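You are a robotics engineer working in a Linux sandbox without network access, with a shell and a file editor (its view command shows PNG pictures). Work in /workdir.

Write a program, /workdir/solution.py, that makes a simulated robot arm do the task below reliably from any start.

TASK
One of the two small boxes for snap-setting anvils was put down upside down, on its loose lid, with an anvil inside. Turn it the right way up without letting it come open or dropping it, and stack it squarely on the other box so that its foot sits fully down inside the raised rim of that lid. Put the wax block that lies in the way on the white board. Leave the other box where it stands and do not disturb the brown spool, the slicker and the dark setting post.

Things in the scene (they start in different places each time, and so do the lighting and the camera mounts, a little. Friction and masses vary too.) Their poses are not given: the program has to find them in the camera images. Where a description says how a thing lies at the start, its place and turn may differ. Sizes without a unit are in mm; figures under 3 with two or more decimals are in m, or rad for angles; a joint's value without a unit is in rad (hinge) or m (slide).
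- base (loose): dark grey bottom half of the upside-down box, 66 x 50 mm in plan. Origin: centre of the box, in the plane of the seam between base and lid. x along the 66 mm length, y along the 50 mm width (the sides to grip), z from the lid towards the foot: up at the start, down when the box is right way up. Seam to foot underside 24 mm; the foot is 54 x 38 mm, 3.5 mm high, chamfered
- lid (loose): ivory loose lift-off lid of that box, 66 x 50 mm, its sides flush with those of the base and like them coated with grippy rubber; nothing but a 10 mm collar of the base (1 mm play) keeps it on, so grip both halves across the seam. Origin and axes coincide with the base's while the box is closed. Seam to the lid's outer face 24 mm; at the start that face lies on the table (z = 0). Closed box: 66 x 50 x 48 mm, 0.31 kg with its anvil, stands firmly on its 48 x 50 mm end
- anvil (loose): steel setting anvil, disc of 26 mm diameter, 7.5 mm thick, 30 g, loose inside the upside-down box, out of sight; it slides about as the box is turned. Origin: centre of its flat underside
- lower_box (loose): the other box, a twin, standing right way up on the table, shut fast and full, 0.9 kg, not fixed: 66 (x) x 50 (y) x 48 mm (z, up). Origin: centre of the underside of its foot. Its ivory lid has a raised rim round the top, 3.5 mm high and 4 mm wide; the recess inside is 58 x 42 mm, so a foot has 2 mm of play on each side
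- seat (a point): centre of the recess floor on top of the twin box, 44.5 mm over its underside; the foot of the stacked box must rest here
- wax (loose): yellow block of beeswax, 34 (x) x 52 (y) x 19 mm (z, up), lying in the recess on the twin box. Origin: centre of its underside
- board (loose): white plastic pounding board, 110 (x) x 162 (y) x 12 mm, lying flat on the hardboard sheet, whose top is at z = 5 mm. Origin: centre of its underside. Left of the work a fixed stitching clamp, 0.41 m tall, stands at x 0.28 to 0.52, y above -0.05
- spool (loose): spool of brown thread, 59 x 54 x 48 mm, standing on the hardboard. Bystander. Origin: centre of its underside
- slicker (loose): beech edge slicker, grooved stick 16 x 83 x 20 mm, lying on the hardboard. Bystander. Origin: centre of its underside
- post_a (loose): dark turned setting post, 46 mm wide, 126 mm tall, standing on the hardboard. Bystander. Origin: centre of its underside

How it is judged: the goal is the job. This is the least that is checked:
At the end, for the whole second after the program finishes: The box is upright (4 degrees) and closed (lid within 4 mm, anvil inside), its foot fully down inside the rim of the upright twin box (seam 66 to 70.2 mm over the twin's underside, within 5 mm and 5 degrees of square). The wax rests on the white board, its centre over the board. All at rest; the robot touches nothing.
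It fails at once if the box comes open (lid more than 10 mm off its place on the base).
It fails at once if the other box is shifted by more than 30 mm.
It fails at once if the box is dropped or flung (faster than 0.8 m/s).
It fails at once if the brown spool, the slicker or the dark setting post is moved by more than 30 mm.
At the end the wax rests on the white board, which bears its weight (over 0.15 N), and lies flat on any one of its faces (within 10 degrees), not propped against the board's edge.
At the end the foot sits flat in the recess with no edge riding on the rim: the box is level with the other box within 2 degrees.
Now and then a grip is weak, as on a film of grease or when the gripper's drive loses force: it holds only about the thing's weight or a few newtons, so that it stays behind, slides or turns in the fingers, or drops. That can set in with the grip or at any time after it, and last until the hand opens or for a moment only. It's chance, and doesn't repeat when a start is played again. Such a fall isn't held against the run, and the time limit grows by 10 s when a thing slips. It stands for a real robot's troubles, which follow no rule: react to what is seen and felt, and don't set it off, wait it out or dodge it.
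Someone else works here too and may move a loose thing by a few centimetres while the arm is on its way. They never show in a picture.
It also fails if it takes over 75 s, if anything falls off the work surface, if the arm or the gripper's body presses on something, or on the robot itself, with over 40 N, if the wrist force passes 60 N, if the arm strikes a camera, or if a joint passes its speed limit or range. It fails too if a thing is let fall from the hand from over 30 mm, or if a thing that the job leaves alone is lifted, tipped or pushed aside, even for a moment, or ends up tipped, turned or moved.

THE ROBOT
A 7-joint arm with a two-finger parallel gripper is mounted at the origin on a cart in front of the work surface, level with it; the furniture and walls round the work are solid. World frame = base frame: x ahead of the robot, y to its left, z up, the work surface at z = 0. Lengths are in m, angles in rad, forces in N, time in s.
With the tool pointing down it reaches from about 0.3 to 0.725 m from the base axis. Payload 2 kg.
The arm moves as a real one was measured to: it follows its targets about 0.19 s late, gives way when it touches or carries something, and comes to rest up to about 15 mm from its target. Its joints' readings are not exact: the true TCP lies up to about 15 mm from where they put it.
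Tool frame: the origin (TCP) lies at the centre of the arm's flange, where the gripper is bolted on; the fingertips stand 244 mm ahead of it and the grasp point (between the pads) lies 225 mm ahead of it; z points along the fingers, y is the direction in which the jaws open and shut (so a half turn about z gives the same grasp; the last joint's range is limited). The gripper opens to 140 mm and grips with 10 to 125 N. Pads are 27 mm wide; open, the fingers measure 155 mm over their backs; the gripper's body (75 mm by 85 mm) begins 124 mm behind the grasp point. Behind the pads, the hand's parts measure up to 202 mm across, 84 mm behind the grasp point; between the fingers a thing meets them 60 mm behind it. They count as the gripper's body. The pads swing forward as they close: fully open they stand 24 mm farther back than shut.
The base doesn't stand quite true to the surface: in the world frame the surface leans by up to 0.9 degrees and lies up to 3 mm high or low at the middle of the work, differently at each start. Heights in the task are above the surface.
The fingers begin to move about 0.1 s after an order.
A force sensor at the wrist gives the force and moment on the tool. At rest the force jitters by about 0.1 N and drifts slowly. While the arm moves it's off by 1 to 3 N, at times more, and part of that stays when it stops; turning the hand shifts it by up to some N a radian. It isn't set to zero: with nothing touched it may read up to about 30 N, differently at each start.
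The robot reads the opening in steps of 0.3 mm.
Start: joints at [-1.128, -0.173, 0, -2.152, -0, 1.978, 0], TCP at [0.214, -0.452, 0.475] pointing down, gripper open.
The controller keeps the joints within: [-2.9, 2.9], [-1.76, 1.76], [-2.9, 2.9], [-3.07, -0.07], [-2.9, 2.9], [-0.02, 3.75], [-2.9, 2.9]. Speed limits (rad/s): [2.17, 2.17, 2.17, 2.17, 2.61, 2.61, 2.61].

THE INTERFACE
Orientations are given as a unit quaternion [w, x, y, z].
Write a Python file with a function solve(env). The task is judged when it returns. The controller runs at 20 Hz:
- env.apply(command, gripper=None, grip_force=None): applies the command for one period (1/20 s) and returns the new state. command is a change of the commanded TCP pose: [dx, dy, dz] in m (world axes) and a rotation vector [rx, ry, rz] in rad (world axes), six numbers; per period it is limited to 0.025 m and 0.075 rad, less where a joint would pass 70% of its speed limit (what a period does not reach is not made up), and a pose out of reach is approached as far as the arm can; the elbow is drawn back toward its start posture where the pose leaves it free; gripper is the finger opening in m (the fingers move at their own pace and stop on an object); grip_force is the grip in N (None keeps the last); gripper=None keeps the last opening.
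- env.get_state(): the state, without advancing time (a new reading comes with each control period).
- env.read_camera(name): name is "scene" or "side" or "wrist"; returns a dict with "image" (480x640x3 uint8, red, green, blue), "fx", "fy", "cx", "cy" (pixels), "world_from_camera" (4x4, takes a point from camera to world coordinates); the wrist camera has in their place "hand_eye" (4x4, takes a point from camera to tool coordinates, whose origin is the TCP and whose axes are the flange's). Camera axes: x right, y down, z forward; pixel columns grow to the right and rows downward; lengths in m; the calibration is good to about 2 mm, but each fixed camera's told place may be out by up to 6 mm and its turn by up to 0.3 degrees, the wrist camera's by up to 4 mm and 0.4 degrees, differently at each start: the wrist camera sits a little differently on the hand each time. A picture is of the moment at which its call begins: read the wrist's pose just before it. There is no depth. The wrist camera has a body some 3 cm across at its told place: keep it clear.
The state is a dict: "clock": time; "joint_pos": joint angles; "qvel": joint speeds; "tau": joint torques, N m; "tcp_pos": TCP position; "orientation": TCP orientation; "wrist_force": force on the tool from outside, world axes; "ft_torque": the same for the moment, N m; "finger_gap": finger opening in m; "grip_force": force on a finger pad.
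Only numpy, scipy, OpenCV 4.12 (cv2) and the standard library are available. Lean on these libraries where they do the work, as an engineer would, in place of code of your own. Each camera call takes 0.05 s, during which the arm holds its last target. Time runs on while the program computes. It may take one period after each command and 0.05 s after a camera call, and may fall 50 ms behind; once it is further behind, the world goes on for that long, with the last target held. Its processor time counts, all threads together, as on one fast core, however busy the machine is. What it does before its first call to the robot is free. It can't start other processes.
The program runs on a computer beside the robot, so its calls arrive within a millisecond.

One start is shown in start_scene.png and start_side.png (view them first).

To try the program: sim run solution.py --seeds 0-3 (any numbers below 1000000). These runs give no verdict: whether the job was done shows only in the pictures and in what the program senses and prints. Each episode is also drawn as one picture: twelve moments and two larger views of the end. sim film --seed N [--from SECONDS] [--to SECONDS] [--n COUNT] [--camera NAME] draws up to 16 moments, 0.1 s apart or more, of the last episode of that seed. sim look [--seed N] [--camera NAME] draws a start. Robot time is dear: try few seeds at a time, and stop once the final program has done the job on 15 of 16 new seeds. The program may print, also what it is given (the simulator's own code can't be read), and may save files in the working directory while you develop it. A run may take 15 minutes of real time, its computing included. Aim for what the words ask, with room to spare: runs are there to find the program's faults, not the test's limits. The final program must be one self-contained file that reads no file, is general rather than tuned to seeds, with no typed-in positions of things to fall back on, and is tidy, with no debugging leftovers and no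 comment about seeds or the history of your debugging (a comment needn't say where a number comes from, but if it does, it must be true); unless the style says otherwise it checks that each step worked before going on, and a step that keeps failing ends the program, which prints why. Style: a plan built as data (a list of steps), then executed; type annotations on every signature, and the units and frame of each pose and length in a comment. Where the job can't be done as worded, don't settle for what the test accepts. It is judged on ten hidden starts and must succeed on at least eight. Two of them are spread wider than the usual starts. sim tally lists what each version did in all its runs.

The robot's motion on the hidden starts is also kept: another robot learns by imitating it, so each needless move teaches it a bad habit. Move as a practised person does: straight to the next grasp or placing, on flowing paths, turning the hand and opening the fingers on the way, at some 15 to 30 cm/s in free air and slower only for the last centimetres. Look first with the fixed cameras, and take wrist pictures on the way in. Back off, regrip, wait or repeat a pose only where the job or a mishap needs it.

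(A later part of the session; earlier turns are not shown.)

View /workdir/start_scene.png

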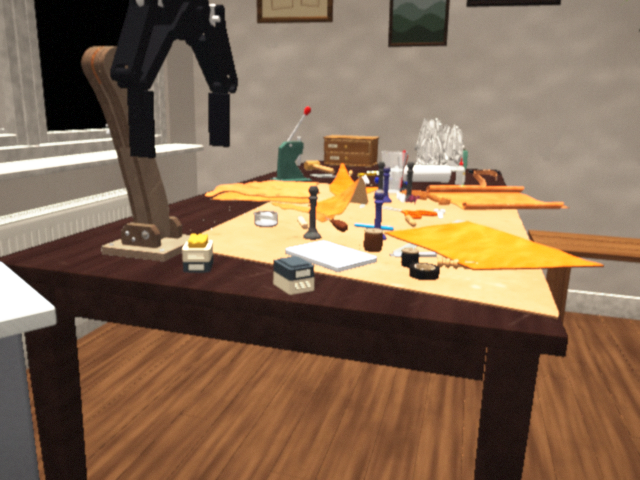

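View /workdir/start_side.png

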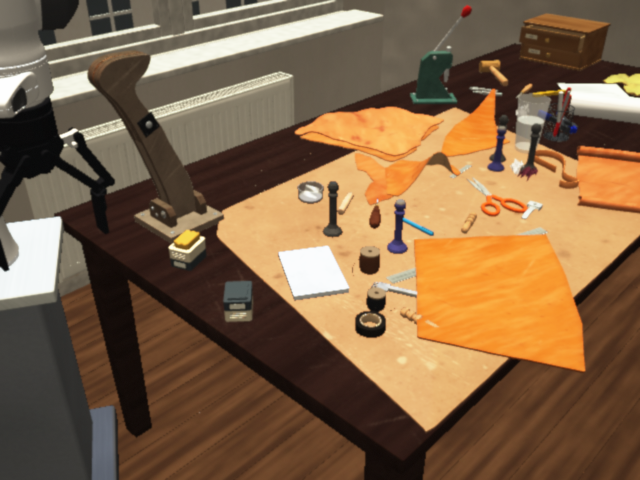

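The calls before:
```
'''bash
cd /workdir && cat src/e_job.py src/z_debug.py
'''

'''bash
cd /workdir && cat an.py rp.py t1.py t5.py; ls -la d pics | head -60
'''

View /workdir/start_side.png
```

```text
# ---------------------------------------------------------------- the job

GRIP_FORCE = {"box": 90.0, "wax": 25.0}  # N
WEIGHT = {"box": 3.0, "wax": 0.3}        # N
LOOK_EVERY = 0.35  # s between wrist pictures
TOUCH = 3.5        # N of upward push that tells a thing has been set down
KNOCK = 15.0       # N of sudden push that tells the hand has run into something
ATTEMPTS = 6       # mishaps after which the program gives up
FACES = {          # the ways each thing can lie, up to a turn about the vertical
    "box": [np.eye(3), DOWN, about("y", QUARTER), about("x", QUARTER)],
    "wax": [np.eye(3), about("x", QUARTER), about("y", QUARTER)]}


@dataclass(frozen=True)
class Landing:
    """How a thing is set down: heights in m over its resting place."""
    standoff: float  # at which it travels there
    gate: float      # that it passes only when lined up
    slack: float     # m, level distance that counts as lined up
    skew: float      # rad, turn that counts as lined up


LANDINGS = {"table": Landing(0.032, 0.016, 0.006, 4 * DEG),
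            "board": Landing(0.060, 0.020, 0.008, 4 * DEG),
            "twin": Landing(0.030, 0.008, 0.0012, 1.2 * DEG)}


class Job:
    def __init__(self, env: Any) -> None:
        self.arm = Arm(env)
        self.things: dict[str, Track] = {}
        self.posts = np.zeros((0, 2))  # m, world x and y
        self.wax_at = "twin"           # or "board" or "elsewhere"
        self.held: str | None = None
        self.first_grip = np.eye(4)    # the held thing in the tool frame, as it was taken
        self.ground = np.zeros(3)      # m, world: the table under the box where it last lay on it
        self.clear = np.zeros(3)       # m, world: how to draw clear before the next travel
        self.looked = 0.0              # s, clock at the last wrist picture

    # ------------------------------------------------------------ looking

    def survey(self) -> None:
        """Find everything with the fixed cameras."""
        side, scene = self.arm.look("side"), self.arm.look("scene")
        self.posts = find_posts([side, scene])

        def wax_block(pose: Pose) -> list[Block]:
            return [(pose @ WAX_SEAT, WAX.size + 0.003)]

        def guesses(colour: int, top: float, height: float, rotation: Array) -> list[Pose]:
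            return [make_pose([*point[:2], height], rotation) for point in colour_patches(side, colour, top)[:4]]

        twin = search(BOX, side, guesses(YELLOW, 0.058, BOX_HALF[2], DOWN), np.pi, wax_block)
        box = search(BOX, side, guesses(GREY, 0.042, BOX_HALF[2], np.eye(3)), np.pi,
                     lambda pose: [(twin.pose, BOX_HALF), *wax_block(twin.pose)])
        board = search(BOARD, side, guesses(WHITE, BOARD_TOP, BOARD_TOP - BOARD.size[2], np.eye(3)), np.pi)
        for name, shape, found in (("twin", BOX, twin), ("box", BOX, box), ("board", BOARD, board)):
            if found.quality < 0.25:
                raise Mishap(f"the {name} is not to be seen")
            self.things[name] = Track(shape, found.pose)
        self.things["wax"] = Track(WAX, twin.pose @ WAX_SEAT)
        self.ground = box.pose[:3, 3] - UP * BOX_HALF[2]

    def watch(self, names: Sequence[str]) -> View:
        """Take a wrist picture and update the named things from it."""
        self.looked = self.arm.clock
        view = self.arm.look("wrist")
        for track in self.things.values():
            track.predict(view.tool)
        for name in names:
            self.things[name].update(view, self.cover(name))
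        if self.wax_at == "twin":
            self.things["wax"].pose = self.things["twin"].pose @ WAX_SEAT
        return view

    def cover(self, name: str) -> list[Block]:
        """The things that may hide the named one."""
        return [block for other, track in self.things.items() if other not in (name, "board") for block in track.blocks()]

    def find_again(self, name: str) -> None:
        """Find a thing that is not where it was thought to be, on whichever face it lies."""
        shape = self.things[name].shape
        twin = self.things["twin"].pose[:3, 3]
        for camera in ("wrist", "side", "scene"):
            view = self.arm.look(camera)
            floor = twin[2] - BOX_HALF[2] if camera == "wrist" else 0.0
            guesses = []
            for rotation, lift in product(FACES[name], (0.0, 0.046) + (0.012,) * (name == "wax")):
                height = floor + lift + half_height(shape, make_pose([0, 0, 0], rotation))
                for point in colour_patches(view, shape.colours[-1], height + 0.005)[:3]:
                    if (lift > 0.04) == (np.linalg.norm((point - twin)[:2]) < 0.035):
                        guesses.append(make_pose([*point[:2], height], rotation))
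            found = search(shape, view, guesses, 2 * np.pi if name == "box" else np.pi, lambda pose: self.cover(name))
            if found.quality > 0.6 and found.coverage > 0.5:
                self.things[name] = Track(shape, found.pose)
                return
        raise Mishap(f"the {name} is not to be seen, or has come apart")

    def stacking_error(self) -> Array:
        """The box's pose off its seat: 3 m, 3 rad, in the twin's axes."""
        relative = np.linalg.inv(self.things["twin"].pose) @ self.things["box"].pose
        if relative[0, 0] < 0:
            relative = relative @ make_pose([0, 0, 0], about("z", np.pi))
        return difference(STACKED, relative)

    def stacked(self) -> bool:
        return bool((np.abs(self.stacking_error()) < [0.004, 0.0035, 0.002, 2.5 * DEG, 2.5 * DEG, 5 * DEG]).all())

    def locate_wax(self) -> str:
        """What the wax lies on, by its last known pose."""
        wax = self.things["wax"].pose
        on_board = carry(np.linalg.inv(self.things["board"].pose), wax[:3, 3])
        if (np.abs(on_board[:2]) < BOARD.size[:2] - 0.015).all() and np.abs(wax[2, :3]).max() > 0.99:
            return "board"
        in_recess = difference(self.things["twin"].pose @ WAX_SEAT, wax)[:3]
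        return "twin" if np.linalg.norm(in_recess[:2]) < 0.008 and abs(wax[2, 2]) > 0.9 else "elsewhere"

    # ------------------------------------------------------------ planning

    def make_plan(self) -> list[Step]:
        """The steps that remain, from where things now lie."""
        box, twin, wax, board = (self.things[name].pose for name in ("box", "twin", "wax", "board"))
        plan_box = plan_turning if box[2, 2] > 0.7 else plan_stacking
        steps, cost = ([], 0.0) if self.stacked() else plan_box(box, twin, self.posts, self.arm.reference)
        if self.wax_at != "board":
            then = np.r_[box[:3, 3], steps[0].azimuth, steps[0].tilt, 0.0] if steps else self.arm.reference
            obstacles = [(box, BOX_HALF)] + ([(twin, BOX_HALF)] if wax[2, 3] < twin[2, 3] + 0.015 else [])
            wax_steps, wax_cost = plan_wax(wax, board, obstacles, self.posts, self.arm.reference, then)
            steps, cost = wax_steps + steps, max(cost, wax_cost)
        if cost > UNFIT:
            raise Mishap("there is no safe way to reach the things where they lie")
        return steps

    def grasp_goal(self, step: Pick) -> Hand:
        track = self.things[step.thing]
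        axis = jaw_axis(track.pose)
        azimuth = step.azimuth + wrap(heading(track.pose[:3, axis]) + QUARTER - step.azimuth, np.pi)
        goal = np.r_[track.pose[:3, 3], azimuth, step.tilt, 0.0]
        rotation = tool_pose(goal)[:3, :3]
        if step.thing == "box":
            goal[:3] += rotation @ box_grip(step.tilt, abs(track.pose[2, 2]) > 0.7, axis)
        else:  # the fingers' lowest corner stays clear of the rim or of the ground
            lowest = 0.0075 if self.wax_at == "twin" else 0.005
            goal[:3] += UP * (lowest + PAD[0] / 2 * abs(np.sin(step.tilt)) - half_height(WAX, track.pose))
            goal[:3] -= rotation[:, 2] * (tip_reach(2 * WAX.size[axis]) - GRASP_REACH)
        return goal

    def place_goal(self, step: Place) -> Hand:
        """The Hand that brings the thing, as it sits in the fingers, to rest."""
        track = self.things[step.thing]
        rotation = levelled((tool_pose(np.array([0, 0, 0, step.azimuth, step.tilt, 0])) @ track.grip)[:3, :3])
        rest = half_height(track.shape, make_pose([0, 0, 0], rotation))
        if step.onto == "twin":
            pose = self.things["twin"].pose @ STACKED
            if pose[:3, 0] @ rotation[:, 0] < 0:
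                pose = pose @ make_pose([0, 0, 0], about("z", np.pi))
        elif step.onto == "board":
            pose = make_pose(carry(self.things["board"].pose, np.array([*step.spot, BOARD.size[2] + rest])), rotation)
        else:
            pose = make_pose(self.ground + [*step.spot, rest], rotation)
        return hand_of(pose @ np.linalg.inv(track.grip), step.azimuth)

    def headroom(self, goal: Hand) -> float:
        """The least height (m, world) at which the grasp point may travel to the goal, given the posts."""
        path = np.linspace(self.arm.reference[:2], goal[:2], 20)[2:-2]
        near = len(self.posts) and cKDTree(self.posts).query(path)[0].min() < 0.075
        return POST_TOP + 0.06 if near else 0.0

    def swing_lift(self, over_goal: Hand) -> float:
        """How far (m) to lift the held box so that it clears table and twin as it swings to the Hand."""
        start, twin = self.arm.reference, self.things["twin"].pose[:3, 3]
        shares = np.linspace(0, 0.75, 16)
        poses = tool_pose(start + shares[:, None] * (over_goal - start)) @ self.things["box"].grip
        lowest = poses[:, 2, 3] - np.abs(poses[:, 2, :3]) @ BOX_HALF
        over_twin = np.linalg.norm(poses[:, :2, 3] - twin[:2], axis=1) < 0.08
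        below = np.where(over_twin, twin[2] + BOX_HALF[2], self.ground[2])
        return float(np.max((below + 0.018 - lowest) / (1 - shares)))

    # ------------------------------------------------------------ acting

    def drive(self, glide: Glide, goal: Hand, lined_up: bool, names: Sequence[str], gap: float | None = None) -> None:
        """One period of a glide. A picture halts the orders for a period, so they run ahead of it by half."""
        due = self.arm.clock + 1.5 * PERIOD > self.looked + LOOK_EVERY
        self.arm.follow(glide.step(goal, self.arm.clock + PERIOD * (1.5 if due else 1.0), lined_up), gap=gap)
        if due:
            self.watch(names)

    def pick(self, step: Pick) -> None:
        arm, track = self.arm, self.things[step.thing]
        guide = "twin" if step.thing == "wax" and self.wax_at == "twin" else step.thing
        width, goal = 2 * track.shape.size[jaw_axis(track.pose)], self.grasp_goal(step)
        line = -tool_pose(goal * [1, 1, 1, 1, 0.4, 1])[:3, 2]
        straddling = np.linalg.norm(goal[:3] - arm.reference[:3]) < 0.025 and abs(goal[3] - arm.reference[3]) < 8 * DEG
        if straddling:  # the open fingers only swing over
            glide = Glide(arm, goal, np.zeros(3), line, 0.0, -np.inf, 0.0, 0.03)
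        else:
            gate = (track.pose[2, 3] + half_height(track.shape, track.pose) + 0.03 - goal[2]) / line[2]
            headroom = self.headroom(goal)
            clear = self.clear + UP * max(0.0, headroom - arm.reference[2] - self.clear[2])
            glide = Glide(arm, goal, clear, line, max(gate + 0.04, (headroom - goal[2]) / line[2]), gate, 0.0, 0.03)
        while True:
            goal = self.grasp_goal(step)
            error = goal - arm.hand
            across = abs(error[:3] @ arm.tool[:3, 1])
            aside = np.linalg.norm(error[:3] - line * (error[:3] @ line))
            seen = self.things[guide].misses < 2
            allowance = max(1.0, glide.late / 1.2)
            if glide.height <= 0 and seen and across < 0.002 * allowance and np.linalg.norm(error[:3]) < 0.003 * allowance \
                    and np.abs(error[3:]).max() < 3 * DEG:
                break
            if glide.late > 4.0 or (glide.late > 0.5 and self.things[guide].misses > 4):
                raise Mishap(f"could not line up on the {step.thing}")
            if np.linalg.norm(arm.push) > KNOCK:
                raise Mishap(f"the fingers met something on the way to the {step.thing}")
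            self.drive(glide, goal, seen and across < 0.006 and aside < 0.012 and abs(error[3]) < 5 * DEG,
                       sorted({"twin", guide}), width + PLAY + 0.008 * straddling)
        arm.set_fingers(0.0, GRIP_FORCE[step.thing])
        self.held, arm.load = step.thing, WEIGHT[step.thing]
        if step.thing == "wax":
            self.wax_at = "elsewhere"
        elif np.linalg.norm((track.pose - self.things["twin"].pose)[:2, 3]) > 0.05:
            self.ground = track.pose[:3, 3] - UP * half_height(BOX, track.pose)
        track.attach(arm.tool)
        view = self.watch([step.thing])
        self.first_grip = track.grip
        if not -0.007 < arm.gap - width < 0.003:
            self.release()
            raise Mishap(f"the fingers did not close on the {step.thing}'s sides")
        if step.thing == "box":
            self.ease_off(view)

    def ease_off(self, gripped: View) -> None:
        """Begin the lift gently and see that both halves come, while the collar still keeps them together."""
        arm, pose, start = self.arm, self.things["box"].pose, self.arm.reference
        height = arm.hand[2]
        for rise in np.minimum(np.arange(1, 21) * 0.001, 0.0065):
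            if self.weak():
                raise Slip("the grip is weak")
            arm.follow(start + np.r_[rise * UP, 0, 0, 0])
            if arm.hand[2] - height > 0.003:
                break
        if changed_pixels(BOX, pose, gripped, self.watch(["box"])) > 100:
            raise Slip("the box does not come along whole")

    def weak(self) -> bool:
        return self.arm.state["grip_force"] < 0.3 * GRIP_FORCE[self.held]

    def holding(self) -> bool:
        """Whether the fingers are still kept apart by the thing."""
        track = self.things[self.held]
        return self.arm.gap > 2 * track.shape.size[np.abs(track.grip[1, :3]).argmax()] - 0.008

    def slipping(self) -> bool:
        track = self.things[self.held]
        slip = difference(self.first_grip, track.grip)
        return self.weak() or track.misses > 1 or np.linalg.norm(slip[:3]) > 0.004 or np.linalg.norm(slip[3:]) > 5 * DEG

    def place(self, step: Place, hurried: bool = False) -> None:
        """Carry the held thing to its place and let go; hurried, it is not lifted or watched for slip."""
        arm, goal, landing = self.arm, self.place_goal(step), LANDINGS[step.onto]
        standoff, gate = max(landing.standoff, self.headroom(goal) * (step.thing == "wax") - goal[2]), landing.gate
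        over_goal = goal + np.r_[standoff * UP, 0, 0, 0]
        lift = max(self.swing_lift(over_goal), 0.0) if step.thing == "box" else max(over_goal[2] - arm.reference[2], 0.045)
        if hurried:
            lift, standoff = 0.0, max(arm.reference[2] - goal[2], 0.0)
        elif np.linalg.norm((goal - arm.reference)[:3]) < 0.015 and step.onto == "twin":  # only to be seated again
            lift, standoff = 0.012, 0.012
        glide = Glide(arm, goal, UP * lift, UP, standoff, gate, -0.012 if hurried else -0.025, 0.02)
        names = [step.thing] + [step.onto] * (step.onto != "table")
        while not ((glide.height < gate + 0.004 or hurried) and glide.late > -0.3 and arm.push[2] > TOUCH):
            goal = self.place_goal(step)
            error, allowance = goal - arm.hand, max(1.0, glide.late / 1.5)
            lined_up = (np.linalg.norm(error[:2]) < landing.slack * allowance and np.abs(error[3:]).max() < landing.skew * allowance
                        and (self.things[names[-1]].misses < 2 or step.onto != "twin" and (hurried or glide.late > 0.7)))
            if not self.holding():
                raise Slip(f"the {step.thing} is gone from the fingers")
            if step.thing == "box" and self.slipping() and not hurried and glide.late < -0.5:
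                raise Slip("the box is slipping")
            if glide.height <= glide.floor and (hurried or self.slipping()):
                break
            if glide.late > 5.0 or glide.height <= glide.floor or np.linalg.norm(arm.push) > KNOCK:
                raise Mishap(f"could not set the {step.thing} on the {step.onto}")
            self.drive(glide, goal, lined_up, names)
        arm.halt()
        arm.follow(arm.reference, False)
        if step.onto == "twin":
            self.watch(names)
            if not self.stacked() and not self.slipping():
                raise Mishap("the foot is not down in the recess")
        self.release()
        if step.thing == "wax":
            self.watch(["wax"])
            self.wax_at = self.locate_wax()
            if self.wax_at != "board" or self.things["wax"].misses:
                raise Mishap("the wax does not lie flat on the board")

    def release(self) -> None:
        arm = self.arm
        self.things[self.held].detach(arm.tool)
        self.held = None
        arm.set_fingers(arm.gap + PLAY + 0.003, enough=arm.gap + PLAY / 2)
        arm.load, self.clear = 0.0, 0.055 * UP - 0.025 * arm.tool[:3, 2]

    def put_down(self) -> None:
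        """Set the slipping box on the table at once, on the face that is nearest to it."""
        arm = self.arm
        way, length = free_run(self.ground, self.things["twin"].pose)
        run = np.clip((self.things["box"].pose[:3, 3] - self.ground) @ way, 0, length)
        arm.halt()
        self.place(Place("box", "table", *arm.reference[3:5], tuple(way[:2] * run)), hurried=True)

    def withdraw(self, names: Sequence[str] = ()) -> None:
        """Draw the open hand up and back, watching the named things."""
        arm, way = self.arm, 0.045 * UP - 0.045 * self.arm.tool[:3, 2]
        glide = Glide(arm, arm.reference + np.r_[way, 0, 0, 0], way, UP, 0.0, -np.inf, 0.0, 0.0)
        while glide.time < glide.clear_time + 0.15:
            self.drive(glide, glide.aim, True, names)
        self.clear = np.zeros(3)

    def recover(self, mishap: Mishap, plan: list[Step]) -> list[Step]:
        """Bring things to a known state after the plan's first step failed; returns the new plan."""
        name = plan[0].thing if plan else "box"
        if self.held and self.holding():
            if not isinstance(mishap, Slip):
                return plan
            self.put_down()
            self.watch(["box"])
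            if not self.things["box"].misses:
                return self.make_plan()
        if self.held:
            self.release()
        self.arm.halt()
        if self.arm.reference[2] < 0.11:
            self.withdraw(["twin"])
        self.find_again(name)
        if name == "wax":
            self.wax_at = self.locate_wax()
        return self.make_plan()

    def run(self) -> None:
        self.survey()
        self.watch(["twin"])
        plan, trouble = self.make_plan(), None
        for _ in range(ATTEMPTS + 1):
            try:
                if trouble:
                    plan = self.recover(trouble, plan)
                while plan:
                    (self.pick if isinstance(plan[0], Pick) else self.place)(plan[0])
                    plan.pop(0)
                if self.clear.any():
                    self.withdraw(["box", "twin"])
                if self.things["box"].misses > 1 and not trouble or not self.stacked():
                    raise Mishap("the box does not sit in the twin's rim")
                print("Done: the wax is on the board and the box is stacked.")
                return
            except Mishap as mishap:
                print(f"At {self.arm.clock:.1f} s: {mishap}.")
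                trouble = mishap
        raise Mishap(f"after {ATTEMPTS} more tries {trouble}")


def solve(env: Any) -> None:
    try:
        Job(env).run()
    except Mishap as mishap:
        print(f"Giving up: {mishap}.")


# ---- debug
import pickle as _pk, os as _os, time as _tm, traceback as _tb
_L = {'tick': [], 'pics': [], 'ev': [], 'upd': []}
_J = []
def _wrap(cls, name, before=None, after=None):
    f = getattr(cls, name)
    def g(self, *a, **k):
        if before: before(self, *a, **k)
        r = f(self, *a, **k)
        if after: after(self, r, *a, **k)
        return r
    setattr(cls, name, g)
_wrap(Job, '__init__', after=lambda s, r, *a: _J.append(s))
_wrap(Arm, 'follow', after=lambda s, r, *a, **k: _L['tick'].append(dict(t=s.clock, ref=s.reference, exp=hand_of(s.expected,s.reference[3]), hand=s.hand, trim=s.sag, F=s.state['wrist_force'], M=s.state['ft_torque'], push=s.push, gap=s.gap, gf=s.state['grip_force'], q=s.state['joint_pos'])))
_wrap(Arm, 'look', after=lambda s, r, n: _L['pics'].append(dict(t=s.clock - .05, name=n, image=r.image, lens=r.lens, pose=r.pose, tool=r.tool, blocks=r.blocks)))
def _name(tr): return next((k for k, v in _J[-1].things.items() if v is tr), '?')
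def _upd(s, r, view, blocks): _L['upd'].append(dict(pic=len(_L['pics']) - 1, name=_name(s), pose=s.pose, before=_B[0], grip=s.grip, misses=s.misses, blocks=blocks, err=s.error, found=list(_F)))
_F = []; _B = [0]
def _pre(s, *a): _F.clear(); _B[0] = s.pose
_wrap(Track, 'update', _pre, _upd)
_sight = sight
def sight(*a, **k):
    r = _sight(*a, **k); _F.append((r.pose, r.support, r.coverage, r.colour)); return r
def _ev(n):
    def f(s, *a, **k):
        _L['ev'].append((s.arm.clock, n, str(a)))
        x = a[0] if a else ''
        print('%.2f %s %s' % (s.arm.clock, n, '%s %s %.0f/%.0f' % (x.thing, getattr(x, 'onto', ''), x.azimuth / DEG, x.tilt / DEG) if hasattr(x, 'tilt') else x if isinstance(x, str) else ''), (s.stacking_error() * np.r_[[1e3] * 3, [1 / DEG] * 3]).round(1) if n == 'release' and s.held == 'box' and abs(s.stacking_error()[:3]).max() < .02 else '')
    return f
for _n in ('pick', 'place', 'release', 'find_again', 'withdraw', 'put_down'):
    if hasattr(Job, _n): _wrap(Job, _n, _ev(_n))
_cp = changed_pixels
def changed_pixels(*a):
    r = _cp(*a); j = _J[-1]; g = j.things['box'].grip; print('   changed', r, 'gap %.1f' % (j.arm.gap * 1e3), 'l0 %.1f bite %.1f' % (g[0, 3] * 1e3, (tip_reach(.05) - g[2, 3]) * 1e3)); return r
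_solve = solve
def solve(env):
    np.set_printoptions(precision=2, suppress=True, linewidth=200)
    try: _solve(env)
    except Exception: print(_tb.format_exc())
    j = _J[-1]
    print('end %.1f' % j.arm.clock, (j.stacking_error() * np.r_[[1e3] * 3, [1 / DEG] * 3]).round(1))
    for n in ('side', 'scene', 'wrist'): j.arm.look(n)
    k = len([f for f in _os.listdir('d') if f.startswith('run')])
    for i, p in enumerate(_L['pics']): np.save('d/im/%d_%d.npy' % (k, i), p.pop('image'))
    _pk.dump(_L, open('d/run%d.pkl' % k, 'wb')); print('log', k)
```

```text
from t1 import *
L=pickle.load(open(f'd/run{sys.argv[1]}.pkl','rb'));mode=sys.argv[2];t0,t1_=map(float,sys.argv[3:5]);n=int(sys.argv[5]) if len(sys.argv)>5 else 1
for i,p in enumerate(L['pics']):
    if 'image' not in p: p['image']=np.load(f'd/im/{sys.argv[1]}_{i}.npy')
U=np.r_[[1e3]*3,[1/DEG]*3];np.set_printoptions(precision=1)
SH=dict(box=BOX,twin=BOX,wax=WAX,board=BOARD)
if 't' in mode:
    for k in [k for k in L['tick'] if t0<=k['t']<=t1_][::n]: print('%.2f'%k['t'],k['hand']*U,'err',(k['hand']-k['exp'])*U,'trim',k['trim']*U,'F',k['F'],'push %.1f'%k['push'][2],'%.1f %.0f'%(k['gap']*1e3,k['gf']))
if 'u' in mode:
    for u in L['upd']:
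        t=L['pics'][u['pic']]['t']
        if t0<=t<=t1_:
            f=lambda P:(np.r_[P[:3,3],Rotation.from_matrix(P[:3,:3]).as_euler('ZYX')]*U)
            T=np.linalg.inv(L['pics'][u['pic']]['tool']) if u['grip'] is not None else np.eye(4)
            print('%.2f %5s m%d'%(t,u['name'],u['misses']),f(T@u['pose']),'sd',np.sqrt(np.diag(u['err']))[:3]*1e3,' | '.join('%s %.2f %.2f %.2f'%(difference(u['pose'],x[0])*U,*x[1:]) for x in u['found']))
if 'p' in mode:
    S=[]
    for i,p in [(i,p) for i,p in enumerate(L['pics']) if t0<=p['t']<=t1_ and p['name']=='wrist'][::n][:12]:
        v=View(p['image'],p['lens'],p['pose'],p['tool'],p['blocks'])
        it=[(SH[u['name']],u['pose'],u['blocks']) for u in L['upd'] if u['pic']==i]
        im=draw(v,it,1 if 'w' in mode else 2,480 if 'w' in mode else 240,(315,240) if 'w' in mode else (310,250));cv2.putText(im,'%.2f'%p['t'],(5,20),0,.7,(255,255,255),2);S.append(im)
    grid(S,4)
from t1 import *
import t1
k=sys.argv[1];t0,t9=map(float,sys.argv[2:4]);n=int(sys.argv[4]) if len(sys.argv)>4 else 1;only=sys.argv[5].split(',') if len(sys.argv)>5 else None
L=pickle.load(open(f'd/run{k}.pkl','rb'));SH=dict(box=BOX,twin=BOX,wax=WAX,board=BOARD);T={};U=np.r_[[1e3]*3,[1/DEG]*3];np.set_printoptions(precision=1)
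F=[];_s=t1.sight
def sg(*a,**kw): r=_s(*a,**kw);F.append(r);return r
t1.sight=sg;S=[];last=None
for i,p in enumerate(L['pics']):
    if p['name']!='wrist' or p['t']>t9: continue
    v=View(p['image'] if 'image' in p else np.load(f'd/im/{k}_{i}.npy'),p['lens'],p['pose'],p['tool'],p['blocks']);us=[u for u in L['upd'] if u['pic']==i];it=[]
    for u in us:
        tr=T.setdefault(u['name'],Track(SH[u['name']],u['before']))
        if u['grip'] is not None and tr.grip is None: tr.attach(v.tool)
        if u['grip'] is None and tr.grip is not None: tr.detach(v.tool if last is None else last);tr.pose=u['before']
    for tr in T.values(): tr.predict(v.tool)
    for u in us:
        tr=T[u['name']];F.clear();t=time.process_time()
        bl=T['box'].blocks() if u['name']=='twin' and 'box' in T and T['box'].grip is not None else u['blocks']
        tr.update(v,bl);t=time.process_time()-t
        if only and u['name'] not in only: continue
        it.append((tr.shape,tr.pose,bl));P=tr.pose if tr.grip is None else tr.grip
        if p['t']>=t0: print('%.2f %5s m%d'%(p['t'],u['name'],tr.misses),P[:3,3]*1e3,'%.0fms'%(t*1e3),' | '.join('%s q%.2f v%.2f c%.2f'%((difference(tr.pose,f.pose)*U)[:3 if len(F)>1 else 6],f.quality,f.coverage,f.colour) for f in F))
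    if p['t']>=t0 and it:
        im=draw(v,it,2,240,(310,250));cv2.putText(im,'%.2f'%p['t'],(5,20),0,.7,(255,255,255),2);S.append(im)
    last=v.tool
grid(S[::n][:16],4)
import pickle,time,sys
exec(open('src/a_head.py').read()+open('src/b_vision.py').read()+open('src/c_plan.py').read()+open('src/d_arm.py').read())
np.set_printoptions(precision=2,suppress=True,linewidth=170)
def mkview(c,s,he=None):
    tool=make_pose(s['tcp_pos'],Rotation.from_quat(s['orientation'],scalar_first=True).as_matrix())
    pose=c['world_from_camera'] if 'world_from_camera' in c else tool@(c['hand_eye'] if he is None else he)
    return View(c['image'],np.array([c[k] for k in('fx','fy','cx','cy')]),pose,tool,moved(tool,gripper_blocks(s['finger_gap'])))
def draw(view,items,k=3,size=200,centre=None):
    im=cv2.resize(view.image[...,::-1],None,fx=k,fy=k,interpolation=cv2.INTER_CUBIC)
    for shape,pose,bl in items:
        ed=shape.edges if hasattr(shape,'edges') else shape
        p=carry(pose,ed(carry(np.linalg.inv(pose),view.eye))[0]);ok=view.shows(p,bl)
        for q,o in zip(view.project(p),ok): cv2.circle(im,tuple(int(v) for v in np.rint((q+.5)*k-.5)),1,(0,255,0) if o else (0,0,255),-1)
    c=view.project(items[0][1][:3,3]) if centre is None else np.array(centre)
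    return cv2.getRectSubPix(im,(size*k,size*k),tuple(map(float,c*k)))
def grid(S,n,f='m.png'):
    S=list(S)+[S[0]*0]*(-len(S)%n);cv2.imwrite(f,np.vstack([np.hstack(S[i:i+n]) for i in range(0,len(S),n)]))
def waxon(p): return [(p@make_pose([0,0,-.03]),WAX.size+[.003,.003,.001])]
if __name__=='__main__':
  S=[]
  for k in range(8):
    o=pickle.load(open(f'd/st{k}.pkl','rb'));t=time.process_time()
    V=[mkview(o[n],o['s']) for n in('side','scene')]
    tw=search(BOX,V[0],[make_pose([*p[:2],.024],DOWN) for p in colour_patches(V[0],YELLOW,.058)[:4]],np.pi,waxon)
    bx=search(BOX,V[0],[make_pose([*p[:2],.024]) for p in colour_patches(V[0],GREY,.042)[:5]],np.pi,lambda p:moved(tw.pose,[BOX.block])+waxon(tw.pose))
    bd=search(BOARD,V[0],[make_pose([*p[:2],.011]) for p in colour_patches(V[0],WHITE,.017)[:2]],np.pi)
    t1=time.process_time();po=find_posts(V)
    print(k,'%.2f %.2f'%(t1-t,time.process_time()-t1),[len(colour_patches(V[0],c,.04)) for c in(YELLOW,GREY,WHITE)])
    for r in(tw,bx,bd): print('   ',r.pose[:3,3]*1e3,'%.0f'%(heading(r.pose[:3,0])/DEG),'%.2f %.2f %.2f'%(r.support,r.coverage,r.colour))

    for v in V: S.append(draw(v,[(BOX,tw.pose,waxon(tw.pose)),(BOX,bx.pose,[]),(BOARD,bd.pose,[])],2,240,v.project(np.array([.55,-.28,.03]))))
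  grid(S,4)
from t1 import *
for k in range(8):
    o=pickle.load(open(f'd/st{k}.pkl','rb'));v=mkview(o['wrist'],o['s']);he=calibrate_camera(v,o['s']['finger_gap']);print((he-o['wrist']['hand_eye'])[:3,3]*1e3)
rng=np.random.default_rng(0);start=np.array([.214,-.452,.25,-1.128,0,0]);posts=np.array([[.76,-.14],[.86,-.21]])
def rp():
    y=rng.uniform(-.5,-.14);return np.array([.44+(-.2-y)*.38+rng.uniform(-.025,.035),y,.024])
C=[]
for i in range(60):
    while 1:
        a,b=rp(),rp()
        if np.linalg.norm(a-b)>.09:break
    ya,yb=rng.uniform(10,95,2)
    box=make_pose(a,about('z',ya*DEG));tw=make_pose(b,about('z',yb*DEG)@DOWN);bd=make_pose([rng.uniform(.58,.73),rng.uniform(-.16,.02),.011],about('z',rng.uniform(70,130)*DEG))
    t=time.process_time();st,c=plan_turning(box,tw,posts,start);sw,cw=plan_wax(tw@make_pose([0,0,-.03]),bd,[],posts,start,np.r_[a,st[0].azimuth,st[0].tilt,0]);t=time.process_time()-t
    print(a[:2],'%2.0f'%ya,b[:2],'%2.0f'%yb,'| %.1f'%c,' '.join('%4.0f/%3.0f'%(s.azimuth/DEG,s.tilt/DEG) for s in st),'%.2f'%np.hypot(*st[1].spot),'| %.1f'%cw,bd[:2,3],' '.join('%4.0f/%3.0f'%(s.azimuth/DEG,s.tilt/DEG) for s in sw),'t%.2f'%t)
d:
total 82344
drwxr-xr-x 3 agent agent     4096 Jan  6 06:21 .
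drwxr-xr-x 5 agent agent     4096 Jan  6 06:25 ..
drwxr-xr-x 2 agent agent     4096 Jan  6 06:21 im
-rw-r--r-- 1 agent agent 28805505 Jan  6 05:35 p1.pkl
-rw-r--r-- 1 agent agent  3727847 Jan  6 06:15 p2.pkl
-rw-r--r-- 1 agent agent      256 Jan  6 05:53 plant.npy
-rw-r--r-- 1 agent agent 23182748 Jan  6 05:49 run0.pkl
-rw-r--r-- 1 agent agent  5540910 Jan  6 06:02 run1.pkl
-rw-r--r-- 1 agent agent   888018 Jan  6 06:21 run2.pkl
-rw-r--r-- 1 agent agent  2766432 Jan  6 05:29 st0.pkl
-rw-r--r-- 1 agent agent  2766432 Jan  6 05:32 st1.pkl
-rw-r--r-- 1 agent agent  2766432 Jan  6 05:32 st2.pkl
-rw-r--r-- 1 agent agent  2766432 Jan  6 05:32 st3.pkl
-rw-r--r-- 1 agent agent  2766432 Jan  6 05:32 st4.pkl
-rw-r--r-- 1 agent agent  2766432 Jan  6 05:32 st5.pkl
-rw-r--r-- 1 agent agent  2766432 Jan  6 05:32 st6.pkl
-rw-r--r-- 1 agent agent  2766432 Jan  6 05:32 st7.pkl

pics:
total 11860
drwxr-xr-x 2 agent agent    4096 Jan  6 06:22 .
drwxr-xr-x 5 agent agent    4096 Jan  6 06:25 ..
-rw-r--r-- 1 agent agent  781072 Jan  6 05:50 film_10_1.png
-rw-r--r-- 1 agent agent  859094 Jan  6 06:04 film_12_1.png
-rw-r--r-- 1 agent agent  875778 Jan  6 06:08 film_13_1.png
-rw-r--r-- 1 agent agent  871351 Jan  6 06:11 film_14_1.png
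-rw-r--r-- 1 agent agent  858724 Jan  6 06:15 film_15_1.png
-rw-r--r-- 1 agent agent  827944 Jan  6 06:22 film_16_1.png
-rw-r--r-- 1 agent agent  848141 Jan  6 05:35 film_9_1.png
-rw-r--r-- 1 agent agent  431310 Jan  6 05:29 look_1.png
-rw-r--r-- 1 agent agent  386776 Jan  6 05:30 look_10.png
-rw-r--r-- 1 agent agent  361229 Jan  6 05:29 look_2.png
-rw-r--r-- 1 agent agent  353756 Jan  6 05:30 look_3.png
-rw-r--r-- 1 agent agent  351492 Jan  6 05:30 look_4.png
-rw-r--r-- 1 agent agent  362750 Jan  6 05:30 look_5.png
-rw-r--r-- 1 agent agent  354273 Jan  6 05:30 look_6.png
-rw-r--r-- 1 agent agent  352120 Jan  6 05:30 look_7.png
-rw-r--r-- 1 agent agent  345635 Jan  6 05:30 look_8.png
-rw-r--r-- 1 agent agent  348440 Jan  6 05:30 look_9.png
-rw-r--r-- 1 agent agent 1079796 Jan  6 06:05 part_0_1.png
-rw-r--r-- 1 agent agent  381274 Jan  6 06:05 part_1_1.png
-rw-r--r-- 1 agent agent  338901 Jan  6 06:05 part_2_1.png
-rw-r--r-- 1 agent agent  435924 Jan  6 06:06 part_3_1.png
-rw-r--r-- 1 agent agent  285332 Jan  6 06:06 part_4_1.png
```

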